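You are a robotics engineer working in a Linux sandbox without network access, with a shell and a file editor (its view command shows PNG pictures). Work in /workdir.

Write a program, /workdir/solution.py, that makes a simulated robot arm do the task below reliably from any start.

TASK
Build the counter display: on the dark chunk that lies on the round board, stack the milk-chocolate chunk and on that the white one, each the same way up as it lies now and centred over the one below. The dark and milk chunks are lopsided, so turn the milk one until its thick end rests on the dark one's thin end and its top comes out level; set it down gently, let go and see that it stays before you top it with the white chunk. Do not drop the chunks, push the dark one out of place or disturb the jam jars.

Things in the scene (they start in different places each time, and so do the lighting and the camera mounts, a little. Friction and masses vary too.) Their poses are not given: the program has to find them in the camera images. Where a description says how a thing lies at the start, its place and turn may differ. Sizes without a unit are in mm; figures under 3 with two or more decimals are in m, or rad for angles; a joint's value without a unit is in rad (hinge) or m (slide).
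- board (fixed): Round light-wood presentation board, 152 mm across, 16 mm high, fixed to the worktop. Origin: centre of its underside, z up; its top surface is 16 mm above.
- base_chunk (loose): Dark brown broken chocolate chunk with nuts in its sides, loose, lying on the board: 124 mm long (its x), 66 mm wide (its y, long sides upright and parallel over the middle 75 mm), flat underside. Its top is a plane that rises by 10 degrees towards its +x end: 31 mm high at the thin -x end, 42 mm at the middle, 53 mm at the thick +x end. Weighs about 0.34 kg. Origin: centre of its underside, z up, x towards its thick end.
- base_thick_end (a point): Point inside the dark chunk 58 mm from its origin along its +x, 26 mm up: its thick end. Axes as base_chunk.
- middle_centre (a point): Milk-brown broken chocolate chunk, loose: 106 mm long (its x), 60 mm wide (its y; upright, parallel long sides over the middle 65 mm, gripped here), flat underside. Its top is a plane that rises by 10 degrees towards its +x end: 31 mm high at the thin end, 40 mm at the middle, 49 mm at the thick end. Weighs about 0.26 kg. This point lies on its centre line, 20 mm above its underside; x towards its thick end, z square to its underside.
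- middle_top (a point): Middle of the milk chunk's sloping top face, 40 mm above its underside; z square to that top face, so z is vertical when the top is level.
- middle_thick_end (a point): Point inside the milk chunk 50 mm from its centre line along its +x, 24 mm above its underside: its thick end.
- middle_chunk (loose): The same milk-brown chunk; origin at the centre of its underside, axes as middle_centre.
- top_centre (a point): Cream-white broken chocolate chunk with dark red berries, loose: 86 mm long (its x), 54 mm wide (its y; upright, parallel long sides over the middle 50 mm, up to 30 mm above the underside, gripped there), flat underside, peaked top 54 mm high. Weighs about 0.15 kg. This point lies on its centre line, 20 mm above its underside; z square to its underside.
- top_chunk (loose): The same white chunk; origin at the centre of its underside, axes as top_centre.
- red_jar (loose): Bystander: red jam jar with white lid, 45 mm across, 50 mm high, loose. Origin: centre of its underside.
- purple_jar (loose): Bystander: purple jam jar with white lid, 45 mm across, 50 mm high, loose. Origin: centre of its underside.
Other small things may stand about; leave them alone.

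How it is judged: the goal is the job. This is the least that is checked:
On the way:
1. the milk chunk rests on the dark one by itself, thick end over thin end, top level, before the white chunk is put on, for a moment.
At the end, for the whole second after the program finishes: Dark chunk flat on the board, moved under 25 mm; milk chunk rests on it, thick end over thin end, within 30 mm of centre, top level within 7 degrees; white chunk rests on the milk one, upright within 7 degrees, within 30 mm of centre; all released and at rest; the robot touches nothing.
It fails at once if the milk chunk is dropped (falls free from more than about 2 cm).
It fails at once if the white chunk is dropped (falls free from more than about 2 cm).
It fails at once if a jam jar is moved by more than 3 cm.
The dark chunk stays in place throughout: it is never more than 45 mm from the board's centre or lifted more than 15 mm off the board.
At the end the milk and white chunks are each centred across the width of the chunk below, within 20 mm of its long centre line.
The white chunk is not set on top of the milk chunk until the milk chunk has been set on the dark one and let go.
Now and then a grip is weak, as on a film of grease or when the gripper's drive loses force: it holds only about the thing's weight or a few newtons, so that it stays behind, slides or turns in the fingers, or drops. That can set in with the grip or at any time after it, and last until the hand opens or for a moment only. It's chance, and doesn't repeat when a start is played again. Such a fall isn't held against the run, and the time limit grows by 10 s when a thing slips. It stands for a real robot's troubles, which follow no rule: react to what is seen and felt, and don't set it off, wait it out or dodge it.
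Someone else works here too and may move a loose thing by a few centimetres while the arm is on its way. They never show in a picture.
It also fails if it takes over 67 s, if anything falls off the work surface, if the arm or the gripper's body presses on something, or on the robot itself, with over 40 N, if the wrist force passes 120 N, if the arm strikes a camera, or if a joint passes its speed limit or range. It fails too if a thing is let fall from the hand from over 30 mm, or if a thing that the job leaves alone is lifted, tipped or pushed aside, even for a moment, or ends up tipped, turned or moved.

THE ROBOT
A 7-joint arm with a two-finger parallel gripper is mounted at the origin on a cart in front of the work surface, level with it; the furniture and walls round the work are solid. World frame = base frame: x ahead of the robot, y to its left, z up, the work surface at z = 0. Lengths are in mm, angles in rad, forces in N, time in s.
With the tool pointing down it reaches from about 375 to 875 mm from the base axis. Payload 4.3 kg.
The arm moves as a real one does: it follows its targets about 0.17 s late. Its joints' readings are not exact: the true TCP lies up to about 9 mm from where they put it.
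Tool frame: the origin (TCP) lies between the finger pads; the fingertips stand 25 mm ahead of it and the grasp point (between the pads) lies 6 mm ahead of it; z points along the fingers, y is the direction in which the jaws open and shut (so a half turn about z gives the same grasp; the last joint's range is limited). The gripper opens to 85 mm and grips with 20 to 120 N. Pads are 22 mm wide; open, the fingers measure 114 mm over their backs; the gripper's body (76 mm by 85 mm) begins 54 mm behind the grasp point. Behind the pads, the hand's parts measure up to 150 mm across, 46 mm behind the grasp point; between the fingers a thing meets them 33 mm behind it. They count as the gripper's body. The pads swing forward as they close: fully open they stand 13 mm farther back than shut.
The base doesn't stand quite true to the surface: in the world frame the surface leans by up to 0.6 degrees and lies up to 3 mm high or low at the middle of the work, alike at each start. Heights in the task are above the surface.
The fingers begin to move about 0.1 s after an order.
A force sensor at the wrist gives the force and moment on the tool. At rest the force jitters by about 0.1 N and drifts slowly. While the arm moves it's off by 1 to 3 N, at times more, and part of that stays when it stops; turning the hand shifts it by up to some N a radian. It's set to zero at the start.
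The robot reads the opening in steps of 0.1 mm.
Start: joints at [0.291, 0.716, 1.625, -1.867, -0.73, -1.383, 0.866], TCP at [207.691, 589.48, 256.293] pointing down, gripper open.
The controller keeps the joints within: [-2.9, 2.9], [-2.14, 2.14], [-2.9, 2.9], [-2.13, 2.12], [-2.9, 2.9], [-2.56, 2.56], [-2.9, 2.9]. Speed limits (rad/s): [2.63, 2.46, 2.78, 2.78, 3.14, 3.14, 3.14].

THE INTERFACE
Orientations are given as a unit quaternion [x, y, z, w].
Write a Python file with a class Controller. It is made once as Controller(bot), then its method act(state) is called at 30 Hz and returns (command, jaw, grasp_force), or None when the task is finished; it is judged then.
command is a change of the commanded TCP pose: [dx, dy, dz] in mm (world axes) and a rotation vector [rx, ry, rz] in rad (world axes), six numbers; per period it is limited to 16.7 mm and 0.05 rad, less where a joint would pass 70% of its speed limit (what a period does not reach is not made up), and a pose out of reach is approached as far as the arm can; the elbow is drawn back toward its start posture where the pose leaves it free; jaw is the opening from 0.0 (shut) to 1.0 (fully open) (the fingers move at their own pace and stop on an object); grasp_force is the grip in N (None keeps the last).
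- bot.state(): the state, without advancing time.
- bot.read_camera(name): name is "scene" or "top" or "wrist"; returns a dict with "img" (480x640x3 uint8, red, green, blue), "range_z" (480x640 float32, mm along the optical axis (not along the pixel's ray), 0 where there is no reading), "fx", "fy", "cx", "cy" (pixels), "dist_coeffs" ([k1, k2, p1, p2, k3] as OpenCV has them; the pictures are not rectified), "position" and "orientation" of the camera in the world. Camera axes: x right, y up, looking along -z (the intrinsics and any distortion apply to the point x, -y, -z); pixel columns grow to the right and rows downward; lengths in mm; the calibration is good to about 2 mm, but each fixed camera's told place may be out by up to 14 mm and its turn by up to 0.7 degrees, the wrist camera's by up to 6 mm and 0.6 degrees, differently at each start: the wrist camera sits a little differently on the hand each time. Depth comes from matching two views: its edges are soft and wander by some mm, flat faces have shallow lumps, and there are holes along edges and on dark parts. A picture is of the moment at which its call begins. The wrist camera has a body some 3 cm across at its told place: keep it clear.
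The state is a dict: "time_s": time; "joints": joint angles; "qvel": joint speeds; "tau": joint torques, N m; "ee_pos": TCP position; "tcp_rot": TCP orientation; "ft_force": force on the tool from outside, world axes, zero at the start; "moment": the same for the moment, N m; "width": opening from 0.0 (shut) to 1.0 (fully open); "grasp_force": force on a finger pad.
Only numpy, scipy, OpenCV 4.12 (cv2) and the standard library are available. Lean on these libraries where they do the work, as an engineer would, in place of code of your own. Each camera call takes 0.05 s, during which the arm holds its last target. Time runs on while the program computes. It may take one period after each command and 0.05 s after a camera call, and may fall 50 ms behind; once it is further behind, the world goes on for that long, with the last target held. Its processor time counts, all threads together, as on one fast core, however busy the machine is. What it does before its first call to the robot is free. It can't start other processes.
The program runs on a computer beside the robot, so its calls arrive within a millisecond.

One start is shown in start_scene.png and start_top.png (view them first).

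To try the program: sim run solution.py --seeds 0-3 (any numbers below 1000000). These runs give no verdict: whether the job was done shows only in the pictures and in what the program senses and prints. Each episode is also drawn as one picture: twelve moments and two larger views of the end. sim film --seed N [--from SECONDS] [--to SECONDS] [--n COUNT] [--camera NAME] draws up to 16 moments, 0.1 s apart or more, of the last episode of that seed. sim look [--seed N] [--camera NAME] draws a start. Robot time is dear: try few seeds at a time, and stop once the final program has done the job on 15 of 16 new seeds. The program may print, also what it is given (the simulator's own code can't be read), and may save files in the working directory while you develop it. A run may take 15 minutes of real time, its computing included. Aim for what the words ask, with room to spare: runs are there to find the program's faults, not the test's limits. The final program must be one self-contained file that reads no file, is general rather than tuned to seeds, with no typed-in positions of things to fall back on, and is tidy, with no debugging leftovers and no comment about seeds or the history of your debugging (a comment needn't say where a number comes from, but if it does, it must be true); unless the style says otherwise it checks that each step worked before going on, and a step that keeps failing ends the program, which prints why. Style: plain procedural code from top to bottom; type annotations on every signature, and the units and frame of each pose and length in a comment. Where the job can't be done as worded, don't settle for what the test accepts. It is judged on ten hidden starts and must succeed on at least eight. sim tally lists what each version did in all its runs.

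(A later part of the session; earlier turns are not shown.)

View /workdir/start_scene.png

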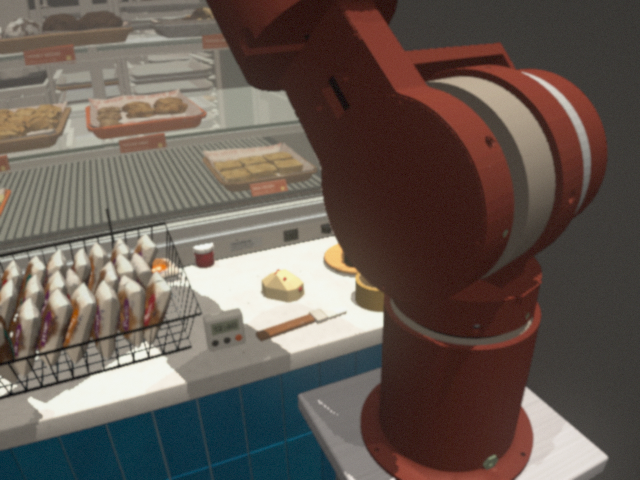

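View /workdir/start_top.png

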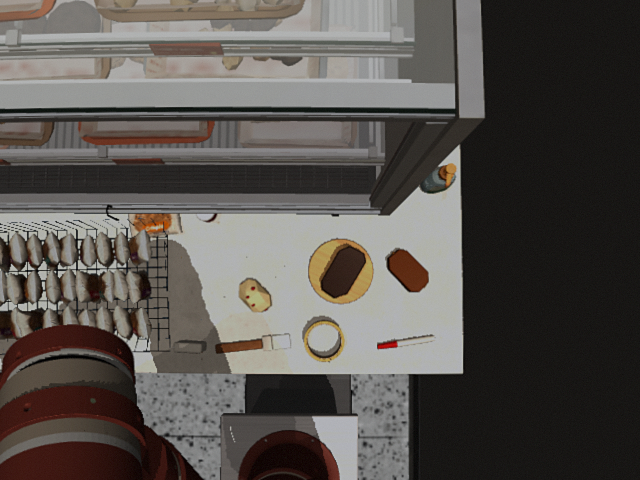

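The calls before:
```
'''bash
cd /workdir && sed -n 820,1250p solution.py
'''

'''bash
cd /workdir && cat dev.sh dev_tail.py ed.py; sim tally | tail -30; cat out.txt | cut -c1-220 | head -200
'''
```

```text
            return
    raise Failure(f"the arm stays {miss:.0f} mm and {twist:.2f} rad short of its goal")


def travel_to(w: World, goal: Array) -> Steps:
    """Go round the obstacles to about the goal hand."""
    path, times = plan_route(w, goal, 240 if w.held else 330)
    if (yield from follow(w, path, times, BUMP_FORCE, 0.37)):
        raise Failure("the hand met something on its way")
    miss, twist = difference(tcp_pose(w.state), hand_to_pose(goal))
    if miss > 20 or twist > 0.1:
        yield from move_to(w, goal)


def set_jaw(w: World, opening: float) -> Steps:
    """Order an opening (mm) and wait for the fingers to stop."""
    w.opening = opening
    yield from wait(0.2)
    for _ in range(30):
        before = w.state["width"]
        yield from wait(2 * PERIOD)
        if abs(w.state["width"] - before) * FULL_OPENING < 0.25:
            return


# ---------------------------------------------------------------- the steps of the job

def levelled_top_shot(w: World) -> Shot:
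    """The top camera's picture, with its tilt and height corrected by the worktop in it."""
    shot = take_shot(w, "top")
    plane = worktop_plane(shot)
    if plane is None:
        raise Failure("the top camera does not see the worktop")
    x, y = shot.camera[:2, 3]
    correction = (make_pose((x, y, w.floor), (-plane[1], plane[0], 0))
                  @ make_pose((-x, -y, -plane @ (x, y, 1))))
    shot.points = transform(correction, shot.points)
    shot.camera = correction @ shot.camera
    return shot


def look_around(w: World) -> Shot:
    """A wrist picture from well above the counter, which also tells the worktop's height."""
    shot = take_shot(w, "wrist")
    plane = worktop_plane(shot)
    if plane is not None:
        w.floor = float(plane @ (*shot.camera[:2, 3], 1))
    return shot


def map_from_wrist(w: World, shot: Shot) -> None:
    """Enter what the wrist camera sees into the map."""
    tcp_height = w.state["ee_pos"][2] - w.floor
    points = shot.points[shot.solid] - [0, 0, w.floor]
    update_map(w, points[points[:, 2] < tcp_height - 50], 7)


def places_to_look(w: World, name: str) -> Iterator[Array]:
    """Poses at which a chunk may be: as last seen, as seen from above, and hidden by a wall."""
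    if name in w.chunks:
        yield w.chunks[name]
    pose, score = search(w, levelled_top_shot(w), name)
    if score > (0.15 if name == "white" else 0.45):
        yield pose
    for y in w.chunks["dark"][1, 3] + np.array([220, -200, 0]):      # mm, world
        wall = np.flatnonzero(w.walls[:, max(round((y - MAP_ORIGIN[1]) / CELL), 0)])
        if len(wall) and wall[0] > 0:
            yield make_pose((MAP_ORIGIN[0] + CELL * wall[0] - 20, y, w.floor))


def inspect(w: World, name: str) -> Steps:
    """Go and measure a chunk with the wrist camera, from the side that suits the next grasp."""
    for guess in places_to_look(w, name):
        w.chunks[name] = guess
        near_yaw = plan_transfer(w, "milk" if name == "dark" else name).pick[3]
        w.opening = FULL_OPENING
        yield from travel_to(w, plan_view(w, name, near_yaw))
        shot = look_around(w)
        if measure(w, shot, name, afresh=True):
            map_from_wrist(w, shot)
            w.doubtful.discard(name)
            return
    raise Failure(f"the {name} chunk is not to be seen lying the right way up")


def survey(w: World) -> Steps:
    """Find the chunks and obstacles from above, and align that view with the wrist camera's."""
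    take_shot(w, "wrist")
    above = levelled_top_shot(w)
    for name in SHAPES:
        pose, score = search(w, above, name)
        if score > 0.15:
            w.chunks[name] = pose
        elif name != "white":
            raise Failure(f"the top camera does not show the {name} chunk")
    map_from_above(w, above, np.zeros(3))
    rough = w.chunks["dark"]
    # The elbow starts out to the side, where it would sweep into the wall beside the counter.
    yield from slide_to(w, DRAWN_IN, 270, BUMP_FORCE)
    if w.state["joints"][2] > 1.3:
        raise Failure("the elbow has not come up")
    yield from inspect(w, "dark")
    shift = np.r_[np.clip(w.chunks["dark"][:2, 3] - rough[:2, 3], -25, 25), w.floor]    # mm, world
    for name in w.chunks.keys() - {"dark"}:
        w.chunks[name] = make_pose(shift) @ w.chunks[name]
    map_from_above(w, above, shift)
    map_from_wrist(w, w.wrist_shot)
    w.doubtful = {"milk", "white"}


def is_square(chunk_in_tool: Array) -> bool:
    """Whether a chunk's long sides are about parallel to the pads."""
    return abs(chunk_in_tool[1, 1]) > np.cos(0.15)


def measure_held(w: World, shot: Shot) -> tuple[float, float]:
    """Update the held chunk's pose; returns how far it has slid (mm) and tipped (rad)."""
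    tcp = tcp_pose(w.state)
    expected = tcp @ w.held_in_tool
    pose, score = refine(w, shot, w.held, expected, CLAMPED if is_square(w.held_in_tool) else FREE)
    if score < 0.08:
        raise Failure(f"the {w.held} chunk does not sit in the fingers as it should")
    w.chunks[w.held] = pose
    w.held_in_tool = np.linalg.inv(tcp) @ pose
    middle = make_pose((0, 0, PINCH_HEIGHT))
    tipped = np.arccos(min(expected[:3, 2] @ pose[:3, 2], 1))
    return difference(expected @ middle, pose @ middle)[0], float(tipped)


def reach_for(w: World, name: str) -> Generator[Array, None, Plan]:
    """Bring the open fingers round the chunk, following it if it has been moved."""
    for _ in range(3):
        plan = plan_transfer(w, name)
        planned_for = w.chunks[name]
        w.opening = plan.opening
        yield from travel_to(w, backed_off(plan.pick))
        shot = take_shot(w, "wrist")
        if not measure(w, shot, name):
            raise Failure(f"the {name} chunk is no longer under the hand")
        moved, turned = difference(planned_for, w.chunks[name])
        if moved < 10 and turned < 0.15:
            break
        print(f"the {name} chunk has moved by {moved:.0f} mm")
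        map_from_wrist(w, shot)
    else:
        raise Failure(f"the {name} chunk keeps moving")
    plan.pick = pose_to_hand(w.chunks[name] @ plan.grasp_in_chunk, plan.pick[3])
    if difference(tcp_pose(w.state), hand_to_pose(backed_off(plan.pick)))[0] > 4:
        yield from move_to(w, backed_off(plan.pick))
    yield from slide_to(w, plan.pick, 70, 7.0)
    if difference(tcp_pose(w.state), hand_to_pose(plan.pick))[0] > 8:
        raise Failure(f"the fingers do not get down round the {name} chunk")
    return plan


def grip(w: World, name: str) -> Steps:
    """Close the fingers on the chunk between them."""
    yield from set_jaw(w, 0)
    if not has_grip(w, name):
        raise Failure(f"the fingers missed the {name} chunk")
    chunk = np.linalg.inv(tcp_pose(w.state)) @ w.chunks[name]        # tool frame
    if is_square(chunk):
        # The pads turn the chunk parallel to themselves and centre it.
        pinch = np.linalg.inv(chunk) @ (0, 0, PINCH_AHEAD, 1) * (1, 0, 1, 1)    # mm, chunk frame
        straighten = Rotation.align_vectors([0, np.sign(chunk[1, 1]), 0], chunk[:3, 1])[0]
        chunk[:3, :3] = straighten.as_matrix() @ chunk[:3, :3]
        chunk[:3, 3] = (0, 0, PINCH_AHEAD) - chunk[:3, :3] @ pinch[:3]
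    w.held, w.held_in_tool = name, chunk


def way_out(w: World, name: str) -> Array:
    """Offset (mm, world axes) by which to draw a chunk from under an overhang before lifting."""
    distance = clearance_field(w, (name, BELOW[name]))
    pulls = np.array([(-length * np.cos(angle), length * np.sin(angle), 0)
                      for length in range(0, 91, 10) for angle in (0, -0.6, 0.6)])
    raised = make_pose(pulls + [0, 0, 45]) @ w.chunks[name]
    overhead = clearance(w, distance, raised, SHAPES[name].spheres)
    if overhead[0] > 5:
        return np.zeros(3)
    loose = clearance_field(w, (name,), furniture=False)
    beside = np.minimum(
        clearance(w, loose, make_pose(pulls) @ w.chunks[name], SHAPES[name].spheres),
        clearance(w, loose, make_pose(pulls) @ tcp_pose(w.state), hand_spheres(w.opening)))
    lengths = np.linalg.norm(pulls, axis=1)
    cost = clearance_cost(overhead, 8) + (lengths > 0) * (3 + clearance_cost(beside, 10))
    return pulls[np.argmin(cost + 0.05 * lengths)]


def lift(w: World, name: str) -> Steps:
    """Lift the gripped chunk a little and see that it has come along."""
    yield from slide_to(w, shifted(current_hand(w), (0, 0, 18)), 90, BUMP_FORCE)
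    slid, tipped = measure_held(w, take_shot(w, "wrist"))
    if slid > (11 if is_square(w.held_in_tool) else 18) or tipped > 0.15:
        raise Failure(f"the {name} chunk slid {slid:.0f} mm and tipped {tipped:.2f} rad when lifted")
    if is_square(w.held_in_tool):
        # The chunk is centred between the pads, so any offset seen across them is the camera's.
        offset = (w.held_in_tool @ (0, 0, PINCH_HEIGHT, 1))[1]       # mm, tool frame
        w.camera_shift -= offset
        w.held_in_tool[1, 3] -= offset


def set_down(w: World, goal: Array) -> Steps:
    """Lower the held chunk until it is felt to touch, which should be at about the goal hand."""
    unloaded = w.state["ft_force"][2]
    if w.state["ee_pos"][2] > goal[2] + 8:
        yield from slide_to(w, shifted(goal, (0, 0, 6)), 40, 2 * TOUCH_FORCE)
    for _ in range(4):
        if w.state["ft_force"][2] - unloaded > TOUCH_FORCE:
            return
        if not (yield from slide_to(w, shifted(goal, (0, 0, -6)), 4, TOUCH_FORCE)):
            break
        if w.state["ee_pos"][2] < goal[2] + 2:
            return
    raise Failure(f"nothing is felt under the {w.held} chunk")


def has_slid(w: World, name: str, before: Array, limit: float) -> bool:
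    """Look at a chunk that was at the pose before; whether it has moved over the limit (mm)."""
    pose, score = refine(w, take_shot(w, "wrist"), name, w.chunks[name], KEEP_TILT)
    if score > 0:
        w.chunks[name] = pose
    return score <= 0 or np.linalg.norm((pose - before)[:2, 3]) > limit


def let_go(w: World) -> Generator[Array, None, bool]:
    """Release a chunk that touches its seat, and watch it; False as soon as it starts to slide.

    Friction only just holds the milk chunk on the slope, and the least jolt sets it going for
    good. So the grip is eased until the chunk carries its own weight, and the rest is taken off
    by hundredths of a millimetre while the arm is quite still.
    """
    name, w.held = w.held, None
    w.chunks[name] = tcp_pose(w.state) @ w.held_in_tool
    w.opening = w.state["width"] * FULL_OPENING - 1.2
    for elapsed in np.arange(0, 5, PERIOD):
        squeeze = w.state["grasp_force"]
        if squeeze < 0.9:
            break
        rate = np.interp(squeeze, (1, 3, 9, 24, 28), (0.12, 0.2, 0.6, 1, 2.4))       # mm/s
        # A grip on the chunk's corners is springier, and takes more opening to ease.
        w.opening += rate * PERIOD * np.interp(elapsed, (1.5, 2.5), (1, 4))
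        yield np.zeros(6)
    still = 0.0                                              # s
    for _ in range(round(1.5 / PERIOD)):
        still = still + PERIOD if is_still(w) else 0.0
        if still < 0.4:
            yield np.zeros(6)
        else:
            break
    has_slid(w, name, w.chunks[name], 0)
    before = w.chunks[name]
    free_looks = 0
    for look in range(50):
        free_looks = free_looks + 1 if w.state["grasp_force"] < 0.02 else 0
        if free_looks > 1:
            w.opening += 0.1 if free_looks < 5 else 0.4
        elif is_still(w):
            w.opening += 0.015 if look < 15 else 0.05
        yield np.zeros(6)
        if has_slid(w, name, before, 2.0):
            return False
        if free_looks == 9:
            break
    return True


def brake(w: World) -> Steps:
    """Stop a sliding stack by gripping the white chunk and pressing it on the milk one."""
    w.opening = 0
    yield from wait(0.13)
    yield from slide_to(w, shifted(current_hand(w), (0, 0, -6)), 12, 5.0)
    yield from grip(w, "white")
    measure_held(w, take_shot(w, "wrist"))


def withdraw(w: World, opening: float) -> Steps:
    """Open the fingers (mm) and draw them back along their length."""
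    yield from set_jaw(w, opening)
    yield from move_to(w, backed_off(current_hand(w)), 100)


def measure_stack(w: World, shot: Shot, name: str) -> bool:
    """Update the chunks below the named one, of which little more than an end may show.

    False if the picture shows that the one directly below is no longer where it was.
    """
    below = BELOW[name]
    pose, score = refine(w, shot, below, w.chunks[below], KEEP_TURN)
    if score < -0.03:
        return False
    w.chunks[below] = pose
    if below in BELOW:
        measure_stack(w, shot, below)
    return True


def put_on_stack(w: World, name: str, plan: Plan) -> Steps:
    """Carry the held chunk to its seat, correct by sight, set it down and see that it stays."""

    def goal() -> Array:
        """The hand that puts the chunk on its seat, as both were last seen."""
        return pose_to_hand(seat(w, name, plan.turn) @ np.linalg.inv(w.held_in_tool), plan.place[3])

    def approach() -> Steps:
        """From just above the seat, look once more and lower the chunk onto it."""
        shot = take_shot(w, "wrist")
        slid, tipped = measure_held(w, shot)
        if slid > 15 or tipped > 0.3:
            raise Failure(f"the {name} chunk slid {slid:.0f} mm and tipped {tipped:.2f} rad")
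        if not measure_stack(w, shot, name):
            w.doubtful.add(BELOW[name])
            raise Failure(f"the {BELOW[name]} chunk is no longer where it was")
        error = abs(goal() - current_hand(w))
        if error[:2].max() > 9 or error[3:].max() > 0.1:
            yield from move_to(w, shifted(goal(), (0, 0, HOVER - 6)))
        yield from set_down(w, goal())

    yield from travel_to(w, shifted(goal(), (0, 0, HOVER)))
    yield from approach()
    for _ in range(3):
        if (yield from let_go(w)):
            break
        print(f"the {name} chunk is sliding; catching it")
        if name == "milk":
            yield from grip(w, name)
            yield from move_to(w, shifted(current_hand(w), (0, 0, HOVER)), 90)
            yield from approach()
        else:
            yield from brake(w)
    else:
        raise Failure(f"the {name} chunk slides each time it is let go")
    yield from withdraw(w, SHAPES[name].width + SPARE)
    shot = take_shot(w, "wrist")
    if not measure(w, shot, name):
        raise Failure(f"the {name} chunk is not to be seen on the stack")
    measure_stack(w, shot, name)
    yield from wait(0.3)
    if has_slid(w, name, w.chunks[name], 2.5):
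        raise Failure(f"the {name} chunk does not stay where it was put")


def recover(w: World, name: str, origin: Array) -> Steps:
    """Free the hand after a failed step; a chunk still held goes back to the hand at origin."""
    w.doubtful.add(name)
    if w.held and has_grip(w, name):
        try:
            if np.linalg.norm((origin - current_hand(w))[:2]) > 15:
                yield from travel_to(w, shifted(origin, (0, 0, HOVER)))
            if not (yield from slide_to(w, shifted(origin, (0, 0, 5)), 40, 2 * TOUCH_FORCE)):
                yield from slide_to(w, shifted(origin, (0, 0, -2)), 8, TOUCH_FORCE)
        except Failure as why:
            print(why)
    if w.held:
        last = tcp_pose(w.state) @ w.held_in_tool
        w.chunks[name] = make_pose((*last[:2, 3], w.floor), (0, 0, np.arctan2(last[1, 0], last[0, 0])))
        w.held = None
    yield from withdraw(w, SHAPES[name].width + SPARE)
    if np.linalg.norm((origin - current_hand(w))[:2]) < 45:
        pose, score = refine(w, take_shot(w, "wrist"), name, w.chunks[name], KEEP_TILT)
        if score > 0.5:
            w.chunks[name] = pose
            w.doubtful.discard(name)


def transfer(w: World, name: str) -> Steps:
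    """One attempt at putting a chunk on the one below."""
    origin = current_hand(w)
    try:
        plan = yield from reach_for(w, name)
        origin = current_hand(w)
        pull = way_out(w, name)
        yield from grip(w, name)
        if pull.any():
            yield from move_to(w, shifted(origin, pull + [0, 0, 5]), 80)
            origin = shifted(origin, pull)
        yield from lift(w, name)
        yield from put_on_stack(w, name, plan)
    except Failure as why:
        print(why)
        yield from recover(w, name, origin)


def next_chunk(w: World) -> Generator[Array, None, str | None]:
    """The lowest chunk that is not in place, or None when the display stands."""
    for name in SHAPES:
        if name in w.doubtful:
            yield from inspect(w, name)
        if name in BELOW and (fault := seat_fault(w, name)):
            print(f"the {name} chunk is to be moved: {fault}")
            if name == "milk" and "white" in w.chunks and not seat_fault(w, "white"):
                raise Failure("the milk chunk has shifted with the white one on it")
            return name
    return None


def build_display(w: World) -> Steps:
    try:
        yield from survey(w)
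        name = yield from next_chunk(w)
        for _ in range(ATTEMPTS):
            if name:
                yield from transfer(w, name)
                name = yield from next_chunk(w)
        if name:
            raise Failure(f"the {name} chunk is still not in place after {ATTEMPTS} attempts")
        print("the display stands")
    except Failure as why:
        print(f"stopped: {why}")


class Controller:
    def __init__(self, bot: Any) -> None:
        state = bot.state()
        self.world = World(bot, state, state["joints"])
        self.steps = build_display(self.world)

    def act(self, state: dict[str, Any]) -> tuple[Array, float, float] | None:
        self.world.state = state
        command = next(self.steps, None)
        if command is None:
            return None
        return command, self.world.opening / FULL_OPENING, GRIP_FORCE
```

```text
cat solution.py dev_tail.py > dev.py; sim run dev.py --seeds $1 > out.txt; grep -v "refine\|search.*False\|  *[0-9.]* move.*\]$\|to be moved\|drawn" out.txt | cut -c1-200


# ======== development logging
import pickle, time, inspect as _i
np.set_printoptions(precision=2,suppress=True,linewidth=170)
_W=[None];_shots=[];_log=[]
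def _d(p): return f"{p[:3,3].round(1)} yaw {np.degrees(np.arctan2(p[1,0],p[0,0])):.1f} tilt {np.degrees(np.arccos(min(1,abs(p[2,2])))):.1f}"
def _p(*a): print(f"{_W[0].state['time_s']:5.1f}",*a)
def _wrap(n,show):
    f=globals()[n]
    def g(*a,**k):
        r=f(*a,**k);show(r,*a,**k);return r
    globals()[n]=g
_wrap('refine',lambda r,w,s,n,g,st:_p('  refine',n,_d(r[0]),round(r[1],2),'moved',np.round(difference(g,r[0]),2)))
_wrap('search',lambda r,w,s,n,tilted=False:_p('  search',n,tilted,_d(r[0]),round(r[1],2)))
_wrap('plan_transfer',lambda r,w,n:_p('PLAN',n,r.pick,r.place,'open',round(r.opening),'gap',round(r.gap,1),round(r.loose_gap,1),'g',_d(r.grasp_in_chunk),'turn',round(r.turn,2)))
_wrap('measure_held',lambda r,w,s:_p('  held',_d(w.held_in_tool),np.round(r,2),'w',round(w.state['width']*85,1),'F',w.state['ft_force'],round(w.state['grasp_force'])))
_wrap('seat_fault',lambda r,w,n:r is None and _p('  seat',n,_d(np.linalg.inv(seat(w,n,0.))@w.chunks[n])))
_f=follow
def follow(w,path,times,lim,ramp):
    t=w.state['time_s'];pred=predict_joints(w,w.state['joints'],np.vstack([path,path[-1:]])[None],np.r_[0,times,.5][None])[0,-1]
    r=yield from _f(w,path,times,lim,ramp)
    e=np.round(difference(tcp_pose(w.state),hand_to_pose(path[-1])),2)
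    if len(path)>2 or r or e[0]>2: _p('move',round(w.state['time_s']-t,1),path[-1],'err',e,'TOUCH' if r else '',*(('q',w.state['joints'][[2,3,6]],pred[[2,3,6]]) if len(path)>2 else (w.state['ft_force'],)))
    return r
class _Bot:
    def __init__(s,b): s.b=b
    def state(s): return s.b.state()
    def read_camera(s,n):
        r=s.b.read_camera(n);w=_W[0]
        if len(_shots)<2 or __import__('sys')._getframe(2).f_code.co_name!='has_slid':_shots.append(dict(name=n,raw=r,st=w.state,chunks=dict(w.chunks),held=w.held,floor=w.floor,shift=w.camera_shift,hit=w.held_in_tool.copy()))
        return r
_C=Controller
class Controller(_C):
    def __init__(s,bot):
        _C.__init__(s,_Bot(bot));_W[0]=s.world
    def act(s,st):
        _log.append(st|{'open':s.world.opening,'held':s.world.held})
        r=_C.act(s,st)
        if r is None:
            f=f'd/r{int(time.time())%1000000}.pkl';_p('END',f,'shift',round(s.world.camera_shift,1));pickle.dump((_log,_shots,s.world.heights,s.world.walls),open(f,'wb'))
        return r
def edit(pairs,f='/workdir/solution.py'):
    s=open(f).read()
    for a,b in pairs:
        if isinstance(a,tuple):
            i=s.index(a[0]);j=s.index(a[1],i);s=s[:i]+b+s[j:]
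        else:
            assert s.count(a)==1,(s.count(a),a);s=s.replace(a,b)
    open(f,'w').write(s)
versions 1-2: 2 runs
version 3, p2.py: 1 runs, on seeds 32; peak wrist force 2 N, highest fall 0 mm, largest shift of a thing to be left alone 0 mm
version 4, dev.py: 2 runs, on seeds 1-2; peak wrist force 85 N, highest fall 0 mm, largest shift of a thing to be left alone 0 mm
version 5, dev.py: 2 runs, on seeds 1-2; peak wrist force 36 N, highest fall 6 mm, largest shift of a thing to be left alone 1 mm
version 6, dev.py: 3 runs, on seeds 1,3-4; peak wrist force 30 N, highest fall 4 mm, largest shift of a thing to be left alone 0 mm
version 7, dev.py: 1 runs, on seeds 3; peak wrist force 26 N, highest fall 4 mm, largest shift of a thing to be left alone 3 mm
version 8, dev.py: 1 runs, on seeds 3; peak wrist force 21 N, highest fall 0 mm, largest shift of a thing to be left alone 0 mm
version 9, dev.py: 2 runs, on seeds 2-3; peak wrist force 28 N, highest fall 16 mm, largest shift of a thing to be left alone 1 mm
version 10, dev.py: 2 runs, on seeds 2-3; peak wrist force 57 N, highest fall 4 mm, largest shift of a thing to be left alone 1 mm
version 11, dev.py: 1 runs, on seeds 3; peak wrist force 42 N, highest fall 0 mm, largest shift of a thing to be left alone 3 mm
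version 12, dev.py: 1 runs, on seeds 3; peak wrist force 55 N, highest fall 0 mm, largest shift of a thing to be left alone 2 mm
version 13, dev.py: 3 runs, on seeds 3,9,44; peak wrist force 45 N, highest fall 0 mm, largest shift of a thing to be left alone 0 mm
version 14, dev.py: 6 runs, on seeds 0,9,14,21,32,46; peak wrist force 40 N, highest fall 0 mm, largest shift of a thing to be left alone 49 mm
The program as it stands hasn't run.
seed 9: ran (46.24 s, 1.69 s of it while the program computed)
  peaks (forces smoothed over 0.04 s; joint_speed as a share of its limit): {'wrist_N': 33.7, 'joint_speed': 0.56}; upsets: ['middle_chunk was moved 22 mm at 6.0 s']
  printed:
    /workdir/dev.py:589: RuntimeWarning: overflow encountered in multiply
      levels.append(CELL * (cv2.distanceTransform(free, cv2.DIST_L2, 5)
      0.0   search dark False [ 601.5 -196.7   15.1] yaw 30.1 tilt 0.0 0.52
      0.0   search milk False [ 443.9 -265.2   -1. ] yaw -127.4 tilt 0.1 0.84
      0.0   search white False [413.3 144.3  -4.9] yaw 35.9 tilt 0.0 0.8
      2.5 PLAN milk [ 433.74 -278.39   30.85   -2.22    0.13   -0.1 ] [ 582.51 -207.68   85.62   -2.62    0.17   -0.3 ] open 85 gap 14.4 20.1 g [16.7  0.  31.9] yaw 0.0 tilt 9.7 turn 3.14
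      5.1 move 2.6 [ 541.51 -151.71  185.14   -1.      0.      0.  ] err [1.65 0.01]  q [ 0.59 -1.9   1.14] [ 0.57 -1.9   1.13]
      5.1   refine dark [ 583.7 -213.5   12.7] yaw 33.1 tilt 0.3 0.79 moved [24.62  0.05]
      5.1   search dark False [ 583.6 -213.4   12.7] yaw 33.9 tilt 0.0 0.79
      5.1 PLAN milk [ 415.83 -295.04   27.53   -2.22    0.13   -0.1 ] [ 565.33 -225.63   83.13   -2.55    0.19   -0.29] open 85 gap 11.2 24.6 g [16.7  0.  31.9] yaw 0.0 tilt 9.7 turn 3.14
      6.7 move 1.6 [ 455.95 -236.8   165.66   -1.8     0.      0.  ] err [1.4 0. ]  q [ 0.38 -2.    1.64] [ 0.36 -1.99  1.63]
      6.7   refine milk [ 403.8 -286.8   -3.5] yaw -135.8 tilt 0.6 0.99 moved [22.74  0.15]
      6.7   search milk False [ 401.3 -287.6   -2.9] yaw -136.7 tilt 0.1 0.99
    the milk chunk is to be moved: it is off its seat by (-197, 39, -24) mm
      6.7 PLAN milk [ 392.12 -298.27   28.58   -2.37    0.11   -0.11] [ 565.33 -225.63   83.13   -2.55    0.19   -0.29] open 85 gap 11.2 26.1 g [16.7  0.  31.9] yaw 0.0 tilt 9.7 turn 3.14
      8.0 move 1.3 [ 385.18 -305.22   89.8    -2.37    0.11   -0.11] err [1.88 0.01]  q [ 0.29 -2.05  1.72] [ 0.3  -2.05  1.72]
      8.0   refine milk [ 399.9 -283.8   -4.4] yaw -134.2 tilt 0.8 0.99 moved [4.97 0.03]
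     11.1 move 0.6 [ 388.65 -295.51   45.22   -2.34    0.12   -0.1 ] err [2.44 0.01]  [-2.14  0.95 -2.54]
     11.1   refine milk [ 398.3 -279.6   15.4] yaw -134.0 tilt 0.5 0.52 moved [5.96 0.01]
     11.1   held [-12.7   5.7  34.1] yaw 0.0 tilt 9.4 [5.92 0.01] w 59.5 F [-2.14  0.95 -2.54] 33
     13.8 move 2.8 [ 564.21 -226.38  104.55   -2.55    0.19   -0.28] err [2.9  0.01]  q [ 0.4  -1.87  1.99] [ 0.29 -1.83  1.9 ]
     13.8   refine milk [ 580.6 -212.5   70.9] yaw -146.3 tilt 7.1 0.57 moved [4.31 0.05]
     13.8   held [-10.7   0.2  37.9] yaw 0.0 tilt 12.4 [4.13 0.05] w 59.1 F [-1.81  0.86 -3.06] 38
     13.8   refine dark [ 581.2 -212.6   10.2] yaw 33.8 tilt 0.1 0.06 moved [3.57 0.  ]
     15.0 move 0.7 [ 560.96 -226.29   89.1    -2.55    0.22   -0.33] err [2.2 0. ]  [-1.92  1.24 -3.32]
     17.4 move 1.9 [ 560.96 -226.29   77.1    -2.55    0.22   -0.33] err [6.18 0.  ] TOUCH [-4.29  3.21 15.79]
     19.4   refine milk [ 580.6 -215.1   52.1] yaw -145.0 tilt 10.1 0.6 moved [1.37 0.02]
     19.5   refine milk [ 580.9 -215.3   52.2] yaw -145.2 tilt 10.1 0.61 moved [0.3 0. ]
     19.6   refine milk [ 580.9 -215.4   52.2] yaw -145.2 tilt 10.1 0.62 moved [0.09 0.  ]
     19.7   refine milk [ 580.7 -215.2   52.2] yaw -144.9 tilt 10.1 0.61 moved [0.27 0.  ]
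     19.8   refine milk [ 580.7 -215.2   52.2] yaw -145.5 tilt 10.2 0.61 moved [0.02 0.01]
     19.9   refine milk [ 580.8 -215.3   52.2] yaw -144.8 tilt 10.2 0.61 moved [0.11 0.01]
     19.9   refine milk [ 580.9 -215.4   52.2] yaw -145.5 tilt 10.2 0.62 moved [0.14 0.01]
     20.0   refine milk [ 580.8 -215.3   52.1] yaw -144.8 tilt 10.2 0.61 moved [0.15 0.01]
     20.1   refine milk [ 580.8 -215.2   52.1] yaw -144.9 tilt 10.2 0.61 moved [0.07 0.  ]
     20.2   refine milk [ 580.8 -215.2   52.1] yaw -145.7 tilt 10.2 0.62 moved [0.03 0.01]
     20.3   refine milk [ 580.6 -215.1   52.1] yaw -145.3 tilt 10.2 0.62 moved [0.18 0.01]
     20.4   refine milk [ 580.8 -215.3   52.1] yaw -145.1 tilt 10.2 0.62 moved [0.2 0. ]
     20.4   refine milk [ 580.6 -215.    52. ] yaw -145.3 tilt 10.2 0.61 moved [0.28 0.  ]
     20.5   refine milk [ 580.9 -215.4   52.1] yaw -145.3 tilt 10.2 0.62 moved [0.42 0.  ]
     20.6   refine milk [ 580.6 -215.    52. ] yaw -145.1 tilt 10.2 0.62 moved [0.45 0.  ]
     20.7   refine milk [ 580.4 -214.7   52. ] yaw -144.8 tilt 10.2 0.62 moved [0.4  0.01]
     20.8   refine milk [ 580.7 -215.    52.1] yaw -145.4 tilt 10.2 0.61 moved [0.45 0.01]
     20.9   refine milk [ 580.6 -215.    52.1] yaw -145.5 tilt 10.2 0.62 moved [0.14 0.  ]
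     20.9   refine milk [ 580.6 -215.    52.1] yaw -144.8 tilt 10.2 0.62 moved [0.03 0.01]
     21.0   refine milk [ 580.6 -214.9   52. ] yaw -144.8 tilt 10.2 0.62 moved [0.11 0.  ]
     21.1   refine milk [ 580.6 -215.    52. ] yaw -145.0 tilt 10.2 0.61 moved [0.09 0.  ]
     21.2   refine milk [ 580.5 -214.9   52. ] yaw -144.7 tilt 10.2 0.62 moved [0.09 0.  ]
     21.3   refine milk [ 580.4 -214.8   52. ] yaw -144.5 tilt 10.2 0.61 moved [0.16 0.  ]
     21.4   refine milk [ 580.7 -215.1   52. ] yaw -144.9 tilt 10.2 0.61 moved [0.47 0.01]
     21.4   refine milk [ 580.3 -214.4   52.1] yaw -144.0 tilt 10.2 0.61 moved [0.88 0.02]
     21.5   refine milk [ 580.7 -215.1   52. ] yaw -145.0 tilt 10.2 0.62 moved [0.84 0.02]
     21.6   refine milk [ 580.7 -215.    52.1] yaw -145.3 tilt 10.2 0.63 moved [0.09 0.01]
     21.7   refine milk [ 580.5 -214.8   52.1] yaw -144.6 tilt 10.2 0.62 moved [0.29 0.01]
     23.2   refine milk [ 581.3 -216.6   52. ] yaw -145.7 tilt 9.9 0.97 moved [2.   0.02]
     23.2   refine dark [ 581.5 -211.1   10.7] yaw 33.7 tilt 0.1 0.01 moved [1.53 0.  ]
     23.5   refine milk [ 581.1 -216.1   52. ] yaw -145.1 tilt 9.9 0.97 moved [0.56 0.01]
     23.5   seat milk [-3.1 -4.  -0.1] yaw -178.8 tilt 0.4
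     23.5 PLAN white [398.13 129.62  23.22   0.63  -0.21   0.28] [ 572.16 -220.48  122.81   -3.06    0.03   -0.35] open 84 gap 17.1 32.0 g [ 3.4  0.  31.4] yaw 0.0 tilt 20.1 turn 5.76
     26.0 move 2.5 [375.35 172.6  161.83  -0.6    0.     0.  ] err [5.2  0.01]  q [-0.04 -2.12  1.12] [-0.05 -2.12  1.12]
     26.0   refine white [404.9 130.    1.4] yaw 41.2 tilt 0.0 0.93 moved [13.78  0.09]
     26.0   search white False [404.9 130.    1.4] yaw 41.2 tilt 0.0 0.93
    the white chunk is to be moved: it is off its seat by (-61, -384, -91) mm
     26.0 PLAN white [407.52 132.27  32.83   0.72  -0.23   0.26] [ 572.16 -220.48  122.81   -3.06    0.03   -0.35] open 84 gap 17.1 32.0 g [ 3.4  0.  31.4] yaw 0.0 tilt 20.1 turn 5.76
     28.3 move 2.3 [423.51 146.28  91.08   0.72  -0.23   0.26] err [5.56 0.01]  q [ 0.44 -1.94  0.11] [ 0.42 -1.94  0.12]
     28.3   refine white [401.7 134.4  -1. ] yaw 41.3 tilt 0.1 0.59 moved [5.96 0.  ]
     29.3 move 0.5 [420.17 150.72  88.69   0.72  -0.23   0.26] err [2.67 0.  ]  [-0.85 -0.73 -0.17]
     31.8 move 0.6 [403.99 137.88  47.4    0.72  -0.23   0.26] err [2.55 0.01]  [-0.48 -0.33 -1.38]
     31.8   refine white [401.8 137.5  17.9] yaw 41.5 tilt 0.5 0.4 moved [1.4 0. ]
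     31.8   held [ 6.3 -1.3 30.3] yaw 0.0 tilt 20.1 [1.41 0.  ] w 53.1 F [-0.48 -0.33 -1.38] 32
     36.1 move 4.4 [ 571.12 -220.57  144.01   -3.06    0.03   -0.35] err [2.08 0.01]  q [ 0.17 -1.92  2.52] [ 0.1  -1.89  2.46]
     36.1   refine white [ 574.  -221.5  113.1] yaw -175.2 tilt 0.3 0.32 moved [0.11 0.  ]
     36.1   held [ 6.4  0.1 30.2] yaw 0.0 tilt 20.0 [0.15 0.  ] w 53.1 F [-1.54  1.17 -1.58] 32
     36.1   refine milk [ 578.6 -214.8   52.8] yaw -145.1 tilt 9.8 0.14 moved [2.88 0.  ]
     36.1   refine dark [ 578.6 -209.3   11.1] yaw 33.6 tilt 0.1 0.09 moved [3.43 0.  ]
     39.8 move 2.0 [ 568.88 -219.26  116.82   -3.06    0.03   -0.34] err [5.64 0.  ] TOUCH [-4.19  1.25 10.6 ]
     41.8   refine white [ 573.7 -219.3   91.8] yaw -176.9 tilt 0.2 0.28 moved [0.29 0.03]
     41.9   refine white [ 573.7 -219.2   91.7] yaw -176.4 tilt 0.2 0.29 moved [0.11 0.01]
     42.0   refine white [ 573.7 -219.5   91.8] yaw -176.9 tilt 0.3 0.29 moved [0.31 0.01]
     42.1   refine white [ 573.6 -219.6   91.7] yaw -176.6 tilt 0.2 0.29 moved [0.12 0.  ]
     42.1   refine white [ 573.6 -219.6   91.7] yaw -177.1 tilt 0.3 0.28 moved [0.03 0.01]
     42.2   refine white [ 573.7 -219.5   91.8] yaw -176.9 tilt 0.3 0.29 moved [0.1 0. ]
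     42.3   refine white [ 573.6 -219.5   91.8] yaw -176.8 tilt 0.3 0.3 moved [0.05 0.  ]
     42.4   refine white [ 573.6 -219.5   91.7] yaw -176.8 tilt 0.3 0.28 moved [0.06 0.  ]
     42.5   refine white [ 573.6 -219.4   91.8] yaw -176.6 tilt 0.3 0.29 moved [0.07 0.  ]
     42.6   refine white [ 573.6 -219.5   91.7] yaw -177.0 tilt 0.4 0.28 moved [0.11 0.01]
     42.6   refine white [ 573.6 -219.5   91.7] yaw -177.1 tilt 0.4 0.3 moved [0.04 0.  ]
     42.7   refine white [ 573.5 -219.5   91.7] yaw -177.0 tilt 0.4 0.32 moved [0.09 0.  ]
     42.8   refine white [ 573.6 -219.4   91.7] yaw -176.8 tilt 0.4 0.29 moved [0.16 0.  ]
     42.9   refine white [ 573.6 -219.5   91.7] yaw -177.2 tilt 0.5 0.29 moved [0.15 0.01]
     43.0   refine white [ 573.6 -219.5   91.8] yaw -176.8 tilt 0.5 0.29 moved [0.08 0.01]
     43.1   refine white [ 573.6 -219.5   91.7] yaw -177.1 tilt 0.5 0.3 moved [0.04 0.  ]
     44.5   refine white [ 573.3 -219.4   91.8] yaw -176.7 tilt 0.8 0.47 moved [0.28 0.01]
     44.5   refine milk [ 578.6 -214.    52.6] yaw -145.1 tilt 9.8 0.05 moved [0.82 0.  ]
     44.5   refine dark [ 579.  -208.8   11.2] yaw 33.6 tilt 0.0 0.09 moved [0.62 0.  ]
     44.9   refine white [ 573.3 -219.4   91.8] yaw -176.3 tilt 0.8 0.48 moved [0.03 0.01]
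     44.9   seat milk [-3.3 -4.1 -0.1] yaw -178.7 tilt 0.5
     44.9   seat white [ 0.6  1.3 -0.1] yaw -31.1 tilt 0.8
    the display stands
     44.9 END d/r217205.pkl shift -4.4
seed 21: stopped at 67.00 s: out of time (67.0 s, 3.84 s of it while the program computed)
  peaks (forces smoothed over 0.04 s; joint_speed as a share of its limit): {'wrist_N': 30.6, 'joint_speed': 0.56}
  printed:
    /workdir/dev.py:589: RuntimeWarning: overflow encountered in multiply
      levels.append(CELL * (cv2.distanceTransform(free, cv2.DIST_L2, 5)
      0.0   search dark False [494.   48.8  12.5] yaw -46.7 tilt 0.1 0.96
      0.0   search milk False [ 539.6 -276.7   -0.7] yaw -50.1 tilt 0.0 0.95
      0.0   search white False [639.5 145.9   0.3] yaw -177.9 tilt 0.0 0.24
      2.4 PLAN milk [ 540.45 -277.7    31.12    2.27   -0.13   -0.11] [489.4   53.71  85.68  -0.81  -0.    -0.  ] open 85 gap 28.0 28.0 g [ 1.3  0.  31.9] yaw 180.0 tilt 9.7 turn 3.14
      4.3 move 1.9 [434.02   3.84 182.53   1.     0.     0.  ] err [1.87 0.01]  q [ 0.19 -2.12 -0.77] [ 0.18 -2.12 -0.79]
      4.3   refine dark [487.6  29.1  15.8] yaw -47.0 tilt 0.4 0.87 moved [21.01  0.01]
      4.3   search dark False [488.9  28.4  16.2] yaw -47.3 tilt 0.1 0.85
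      4.3 PLAN milk [ 534.08 -297.45   31.36    2.27   -0.13   -0.11] [482.6   34.34  88.93  -0.82  -0.01  -0.01] open 85 gap 27.3 29.9 g [ 1.3  0.  31.9] yaw 180.0 tilt 9.7 turn 3.14
      6.7 move 2.4 [ 473.23 -341.44  169.5     1.4     0.      0.  ] err [6.05 0.01]  q [ 0.6  -1.85 -1.6 ] [ 0.62 -1.87 -1.58]
      6.7   refine milk [ 528.  -286.7   -4.2] yaw -48.6 tilt 0.2 1.0 moved [11.67  0.03]
      6.7   search milk False [ 528.1 -286.7   -4.2] yaw -48.8 tilt 0.0 1.0
    the milk chunk is to be moved: it is off its seat by (243, -186, -107) mm
      6.7 PLAN milk [ 528.78 -287.62   27.64    2.29   -0.13   -0.12] [482.6   34.34  88.93  -0.82  -0.01  -0.01] open 85 gap 26.2 30.5 g [ 1.3  0.  31.9] yaw 180.0 tilt 9.7 turn 3.14
      8.3 move 1.6 [ 521.67 -279.64   88.71    2.29   -0.13   -0.12] err [4.91 0.01]  q [ 0.53 -2.11 -1.89] [ 0.58 -2.12 -1.86]
      8.3   refine milk [ 522.1 -283.7   -5.8] yaw -50.1 tilt 0.3 1.0 moved [6.87 0.03]
     11.2 move 0.6 [ 523.91 -284.51   43.93    2.27   -0.13   -0.11] err [6.68 0.01]  [ 0.16 -0.41 -2.53]
     11.2   refine milk [ 529.3 -285.2   15.8] yaw -50.1 tilt 0.8 0.62 moved [1. 0.]
     11.2   held [ 6.6  0.7 31.3] yaw 180.0 tilt 9.8 [1.01 0.  ] w 59.3 F [ 0.16 -0.41 -2.53] 33
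     14.3 move 3.1 [482.72  34.22 111.04  -0.82  -0.01  -0.01] err [9.16 0.  ]  q [-0.1  -1.98  0.92] [-0.05 -1.97  0.96]
     14.3   refine milk [479.2  29.8  75.7] yaw 133.2 tilt 10.6 0.63 moved [0.36 0.  ]
     14.3   held [ 6.7  0.3 31.4] yaw 180.0 tilt 9.9 [0.34 0.  ] w 59.3 F [-0.22 -0.5  -2.21] 33
     14.3   refine dark [484.8  21.9  15.8] yaw -47.0 tilt 0.3 0.12 moved [7.72 0.  ]
     17.5 move 2.1 [480.05  27.34  83.18  -0.82  -0.    -0.01] err [5.46 0.  ] TOUCH [-0.89  0.44  0.72]
     19.1   refine milk [486.1  22.6  57.2] yaw 133.0 tilt 10.0 0.63 moved [0.66 0.01]
     19.2   refine milk [486.   22.7  57.3] yaw 132.5 tilt 9.8 0.63 moved [0.1  0.01]
     19.3   refine milk [485.9  22.7  57.3] yaw 132.1 tilt 9.7 0.62 moved [0.13 0.01]
     19.4   refine milk [485.7  22.7  57.3] yaw 132.2 tilt 9.7 0.62 moved [0.17 0.  ]
     19.5   refine milk [485.8  22.7  57.3] yaw 132.1 tilt 9.7 0.63 moved [0.1 0. ]
     19.6   refine milk [485.6  22.4  57.3] yaw 132.0 tilt 9.7 0.62 moved [0.35 0.  ]
     19.6   refine milk [485.9  22.6  57.3] yaw 131.9 tilt 9.6 0.63 moved [0.34 0.  ]
     19.7   refine milk [485.7  22.5  57.2] yaw 131.6 tilt 9.6 0.63 moved [0.18 0.01]
     19.8   refine milk [486.1  23.   57.2] yaw 131.3 tilt 9.6 0.62 moved [0.58 0.  ]
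     19.9   refine milk [486.   22.6  57.2] yaw 131.2 tilt 9.6 0.63 moved [0.38 0.  ]
     20.0   refine milk [486.   22.6  57.2] yaw 131.6 tilt 9.6 0.63 moved [0.04 0.01]
     20.1   refine milk [485.9  22.6  57.2] yaw 131.7 tilt 9.6 0.62 moved [0.11 0.  ]
     20.1   refine milk [486.   22.8  57.2] yaw 130.9 tilt 9.6 0.62 moved [0.15 0.02]
     20.2   refine milk [486.   22.7  57.3] yaw 130.9 tilt 9.6 0.62 moved [0.08 0.  ]
     20.3   refine milk [486.   23.   57.2] yaw 130.3 tilt 9.6 0.63 moved [0.25 0.01]
     20.4   refine milk [485.9  22.7  57.2] yaw 130.9 tilt 9.6 0.63 moved [0.25 0.01]
     20.5   refine milk [485.7  22.7  57.3] yaw 131.6 tilt 9.6 0.63 moved [0.26 0.01]
     20.6   refine milk [486.   22.8  57.2] yaw 130.6 tilt 9.6 0.62 moved [0.38 0.02]
     20.6   refine milk [486.1  22.8  57.3] yaw 131.2 tilt 9.6 0.63 moved [0.1  0.01]
     20.7   refine milk [485.9  22.6  57.2] yaw 131.8 tilt 9.6 0.63 moved [0.26 0.01]
     20.8   refine milk [486.   22.8  57.2] yaw 131.3 tilt 9.7 0.63 moved [0.3  0.01]
     22.8   refine milk [485.   21.6  57.3] yaw 132.2 tilt 9.7 1.0 moved [1.65 0.02]
     22.8   refine dark [484.   20.4  15.9] yaw -47.0 tilt 0.3 0.02 moved [1.67 0.  ]
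     23.1   refine milk [485.4  22.   57.3] yaw 132.9 tilt 9.6 1.0 moved [0.55 0.01]
     23.1   seat milk [-0.1  2.1 -0.6] yaw 179.9 tilt 0.9
     23.1 PLAN white [607.39 125.17  32.38   3.18   0.01  -0.18] [463.9   46.09 128.76   2.32  -0.13  -0.11] open 84 gap -1.6 21.3 g [25.8  0.  31.8] yaw 0.0 tilt 10.3 turn 0.0
     25.4 move 2.3 [523.17  81.13 170.55   1.     0.     0.  ] err [0.88 0.  ]  q [ 0.48 -1.98 -0.48] [ 0.48 -1.98 -0.48]
     25.4   refine white [623.7 134.3   1.2] yaw -136.2 tilt 0.1 0.35 moved [12.56  0.73]
     25.4   search white False [623.  134.2   0.7] yaw -134.8 tilt 0.0 0.36
    the white chunk is to be moved: it is off its seat by (-18, -178, -94) mm
     25.4 PLAN white [604.34 116.68  32.56   3.43   0.05  -0.17] [464.68  46.51 128.75   1.82  -0.18  -0.03] open 85 gap -22.9 4.1 g [25.6 -0.9 31.8] yaw -28.6 tilt 10.3 turn 0.0
     28.1 move 2.7 [593.71 113.52  93.56   3.43   0.05  -0.17] err [1.52 0.  ]  q [ 0.54 -2.07 -2.54] [ 0.54 -2.06 -2.54]
     28.1   refine white [613.8 130.9  -1.8] yaw -138.5 tilt 0.2 0.32 moved [10.04  0.06]
    the white chunk has moved by 10 mm
     28.1 PLAN white [598.61 119.5   29.61   3.37   0.08  -0.34] [493.13  12.1  128.05  -1.33   0.34   0.1 ] open 81 gap -1.1 -1.1 g [19.  -1.6 31.4] yaw -28.6 tilt 20.1 turn 3.14
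     29.6 move 1.5 [578.05 114.68  87.9    3.37   0.08  -0.34] err [3.24 0.01]  q [ 0.02 -2.12 -2.64] [ 0.02 -2.12 -2.64]
     29.6   refine white [613.9 129.6  -2.3] yaw -140.6 tilt 0.4 0.32 moved [1.38 0.04]
     31.5 move 1.3 [598.39 118.78  29.17   3.33   0.07  -0.34] err [2.86 0.  ]  [-0.8   0.02  0.06]
     33.6 move 1.1 [547.37  84.09  31.87   3.33   0.07  -0.33] err [8.26 0.01]  [-0.59 -0.18 -1.54]
     34.3 move 0.4 [547.37  84.09  31.87   3.33   0.07  -0.33] err [7.12 0.01]  [-0.15 -0.42  1.22]
     34.7 move 0.4 [547.37  84.09  31.87   3.33   0.07  -0.33] err [6.95 0.01]  [ 0.36 -0.17  4.63]
    the arm stays 7 mm and 0.01 rad short of its goal
     36.6 move 1.9 [596.89 117.97  48.87   3.33   0.07  -0.33] err [1.21 0.01]  q [-0.03 -2.01 -2.83] [-0.04 -2.   -2.9 ]
     37.6 move 0.8 [596.89 117.97  31.87   3.33   0.07  -0.33] err [2.99 0.  ]  [-0.89 -0.31 -1.82]
     38.6 move 0.9 [596.89 117.97  24.87   3.33   0.07  -0.33] err [3.99 0.01] TOUCH [-3.19 -0.94  9.7 ]
     40.0   refine white [615.8 130.   -1.6] yaw -141.2 tilt 0.2 0.27 moved [2.04 0.01]
     40.0   seat milk [-0.1  2.1 -0.6] yaw 179.9 tilt 0.9
     40.0 PLAN white [597.51 118.87  30.81   0.19   0.09  -0.49] [493.46  10.78 127.43   1.82   0.48   0.13] open 85 gap -0.4 -0.4 g [20.2 -2.3 30.8] yaw 151.4 tilt 28.6 turn 3.14
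     43.3 move 3.4 [504.6  129.91 170.03   0.6    0.     0.  ] err [1.14 0.  ]  q [ 0.19 -1.91 -0.14] [ 0.19 -1.91 -0.14]
     43.3   refine white [625.4 132.    1.2] yaw -136.8 tilt 0.2 0.36 moved [11.05  0.07]
     43.3   search white False [625.3 131.8   1.1] yaw -137.1 tilt 0.0 0.37
    the white chunk is to be moved: it is off its seat by (-22, -178, -94) mm
     43.3 PLAN white [604.38 114.67  32.49   3.39   0.09  -0.34] [464.28  48.1  128.31   1.82  -0.34  -0.08] open 85 gap -16.4 21.5 g [27.  -1.6 31.4] yaw -28.6 tilt 20.1 turn 0.0
     46.5 move 3.1 [583.78 109.45  90.74   3.39   0.09  -0.34] err [1.36 0.01]  q [ 0.06 -2.12 -2.64] [ 0.05 -2.12 -2.66]
     46.5   refine white [615.2 130.5  -1.9] yaw -139.0 tilt 0.2 0.32 moved [10.6   0.03]
    the white chunk has moved by 11 mm
     46.5 PLAN white [592.52 113.65  28.92   0.22   0.11  -0.49] [498.89   4.91 127.38   1.82   0.48   0.13] open 85 gap 3.9 3.9 g [28.2 -2.3 30.8] yaw 151.4 tilt 28.6 turn 3.14
     49.9 move 3.4 [563.64 107.19  83.4    0.22   0.11  -0.49] err [3.83 0.01]  q [ 0.06 -2.04 -1.42] [ 0.17 -2.08 -1.5 ]
     49.9   refine white [622.  129.4   1.3] yaw -132.9 tilt 0.4 0.28 moved [7.6  0.11]
     49.9   search white False [620.2 122.5   1.2] yaw 31.0 tilt 0.0 0.33
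    the white chunk has moved by 10 mm
     49.9 PLAN white [595.04 108.72  32.01   0.29   0.14  -0.48] [462.82  48.99 127.71  -1.07  -0.44  -0.23] open 85 gap 5.2 8.4 g [-28.6   1.2  30.8] yaw -14.3 tilt 28.6 turn 3.14
     50.9 move 1.0 [566.57 100.19  86.42   0.29   0.14  -0.48] err [3.57 0.01]  q [ 0.14 -2.07 -1.49] [ 0.14 -2.06 -1.49]
     50.9   refine white [620.5 123.    1.1] yaw 31.2 tilt 0.0 0.33 moved [0.63 0.  ]
     52.3 move 1.3 [595.37 109.19  31.92   0.29   0.15  -0.48] err [3.48 0.01]  [ 0.49 -0.54  0.46]
     54.0 move 1.0 [552.85 140.5   35.87   0.3    0.15  -0.47] err [8.79 0.01]  [ 0.13  0.11 -1.16]
     54.5 move 0.5 [552.85 140.5   35.87   0.3    0.15  -0.47] err [7.62 0.01]  [ 0.48 -0.72 -1.36]
     55.0 move 0.5 [552.85 140.5   35.87   0.3    0.15  -0.47] err [7.19 0.01]  [ 0.25 -0.85 -1.05]
    the arm stays 7 mm and 0.01 rad short of its goal
```

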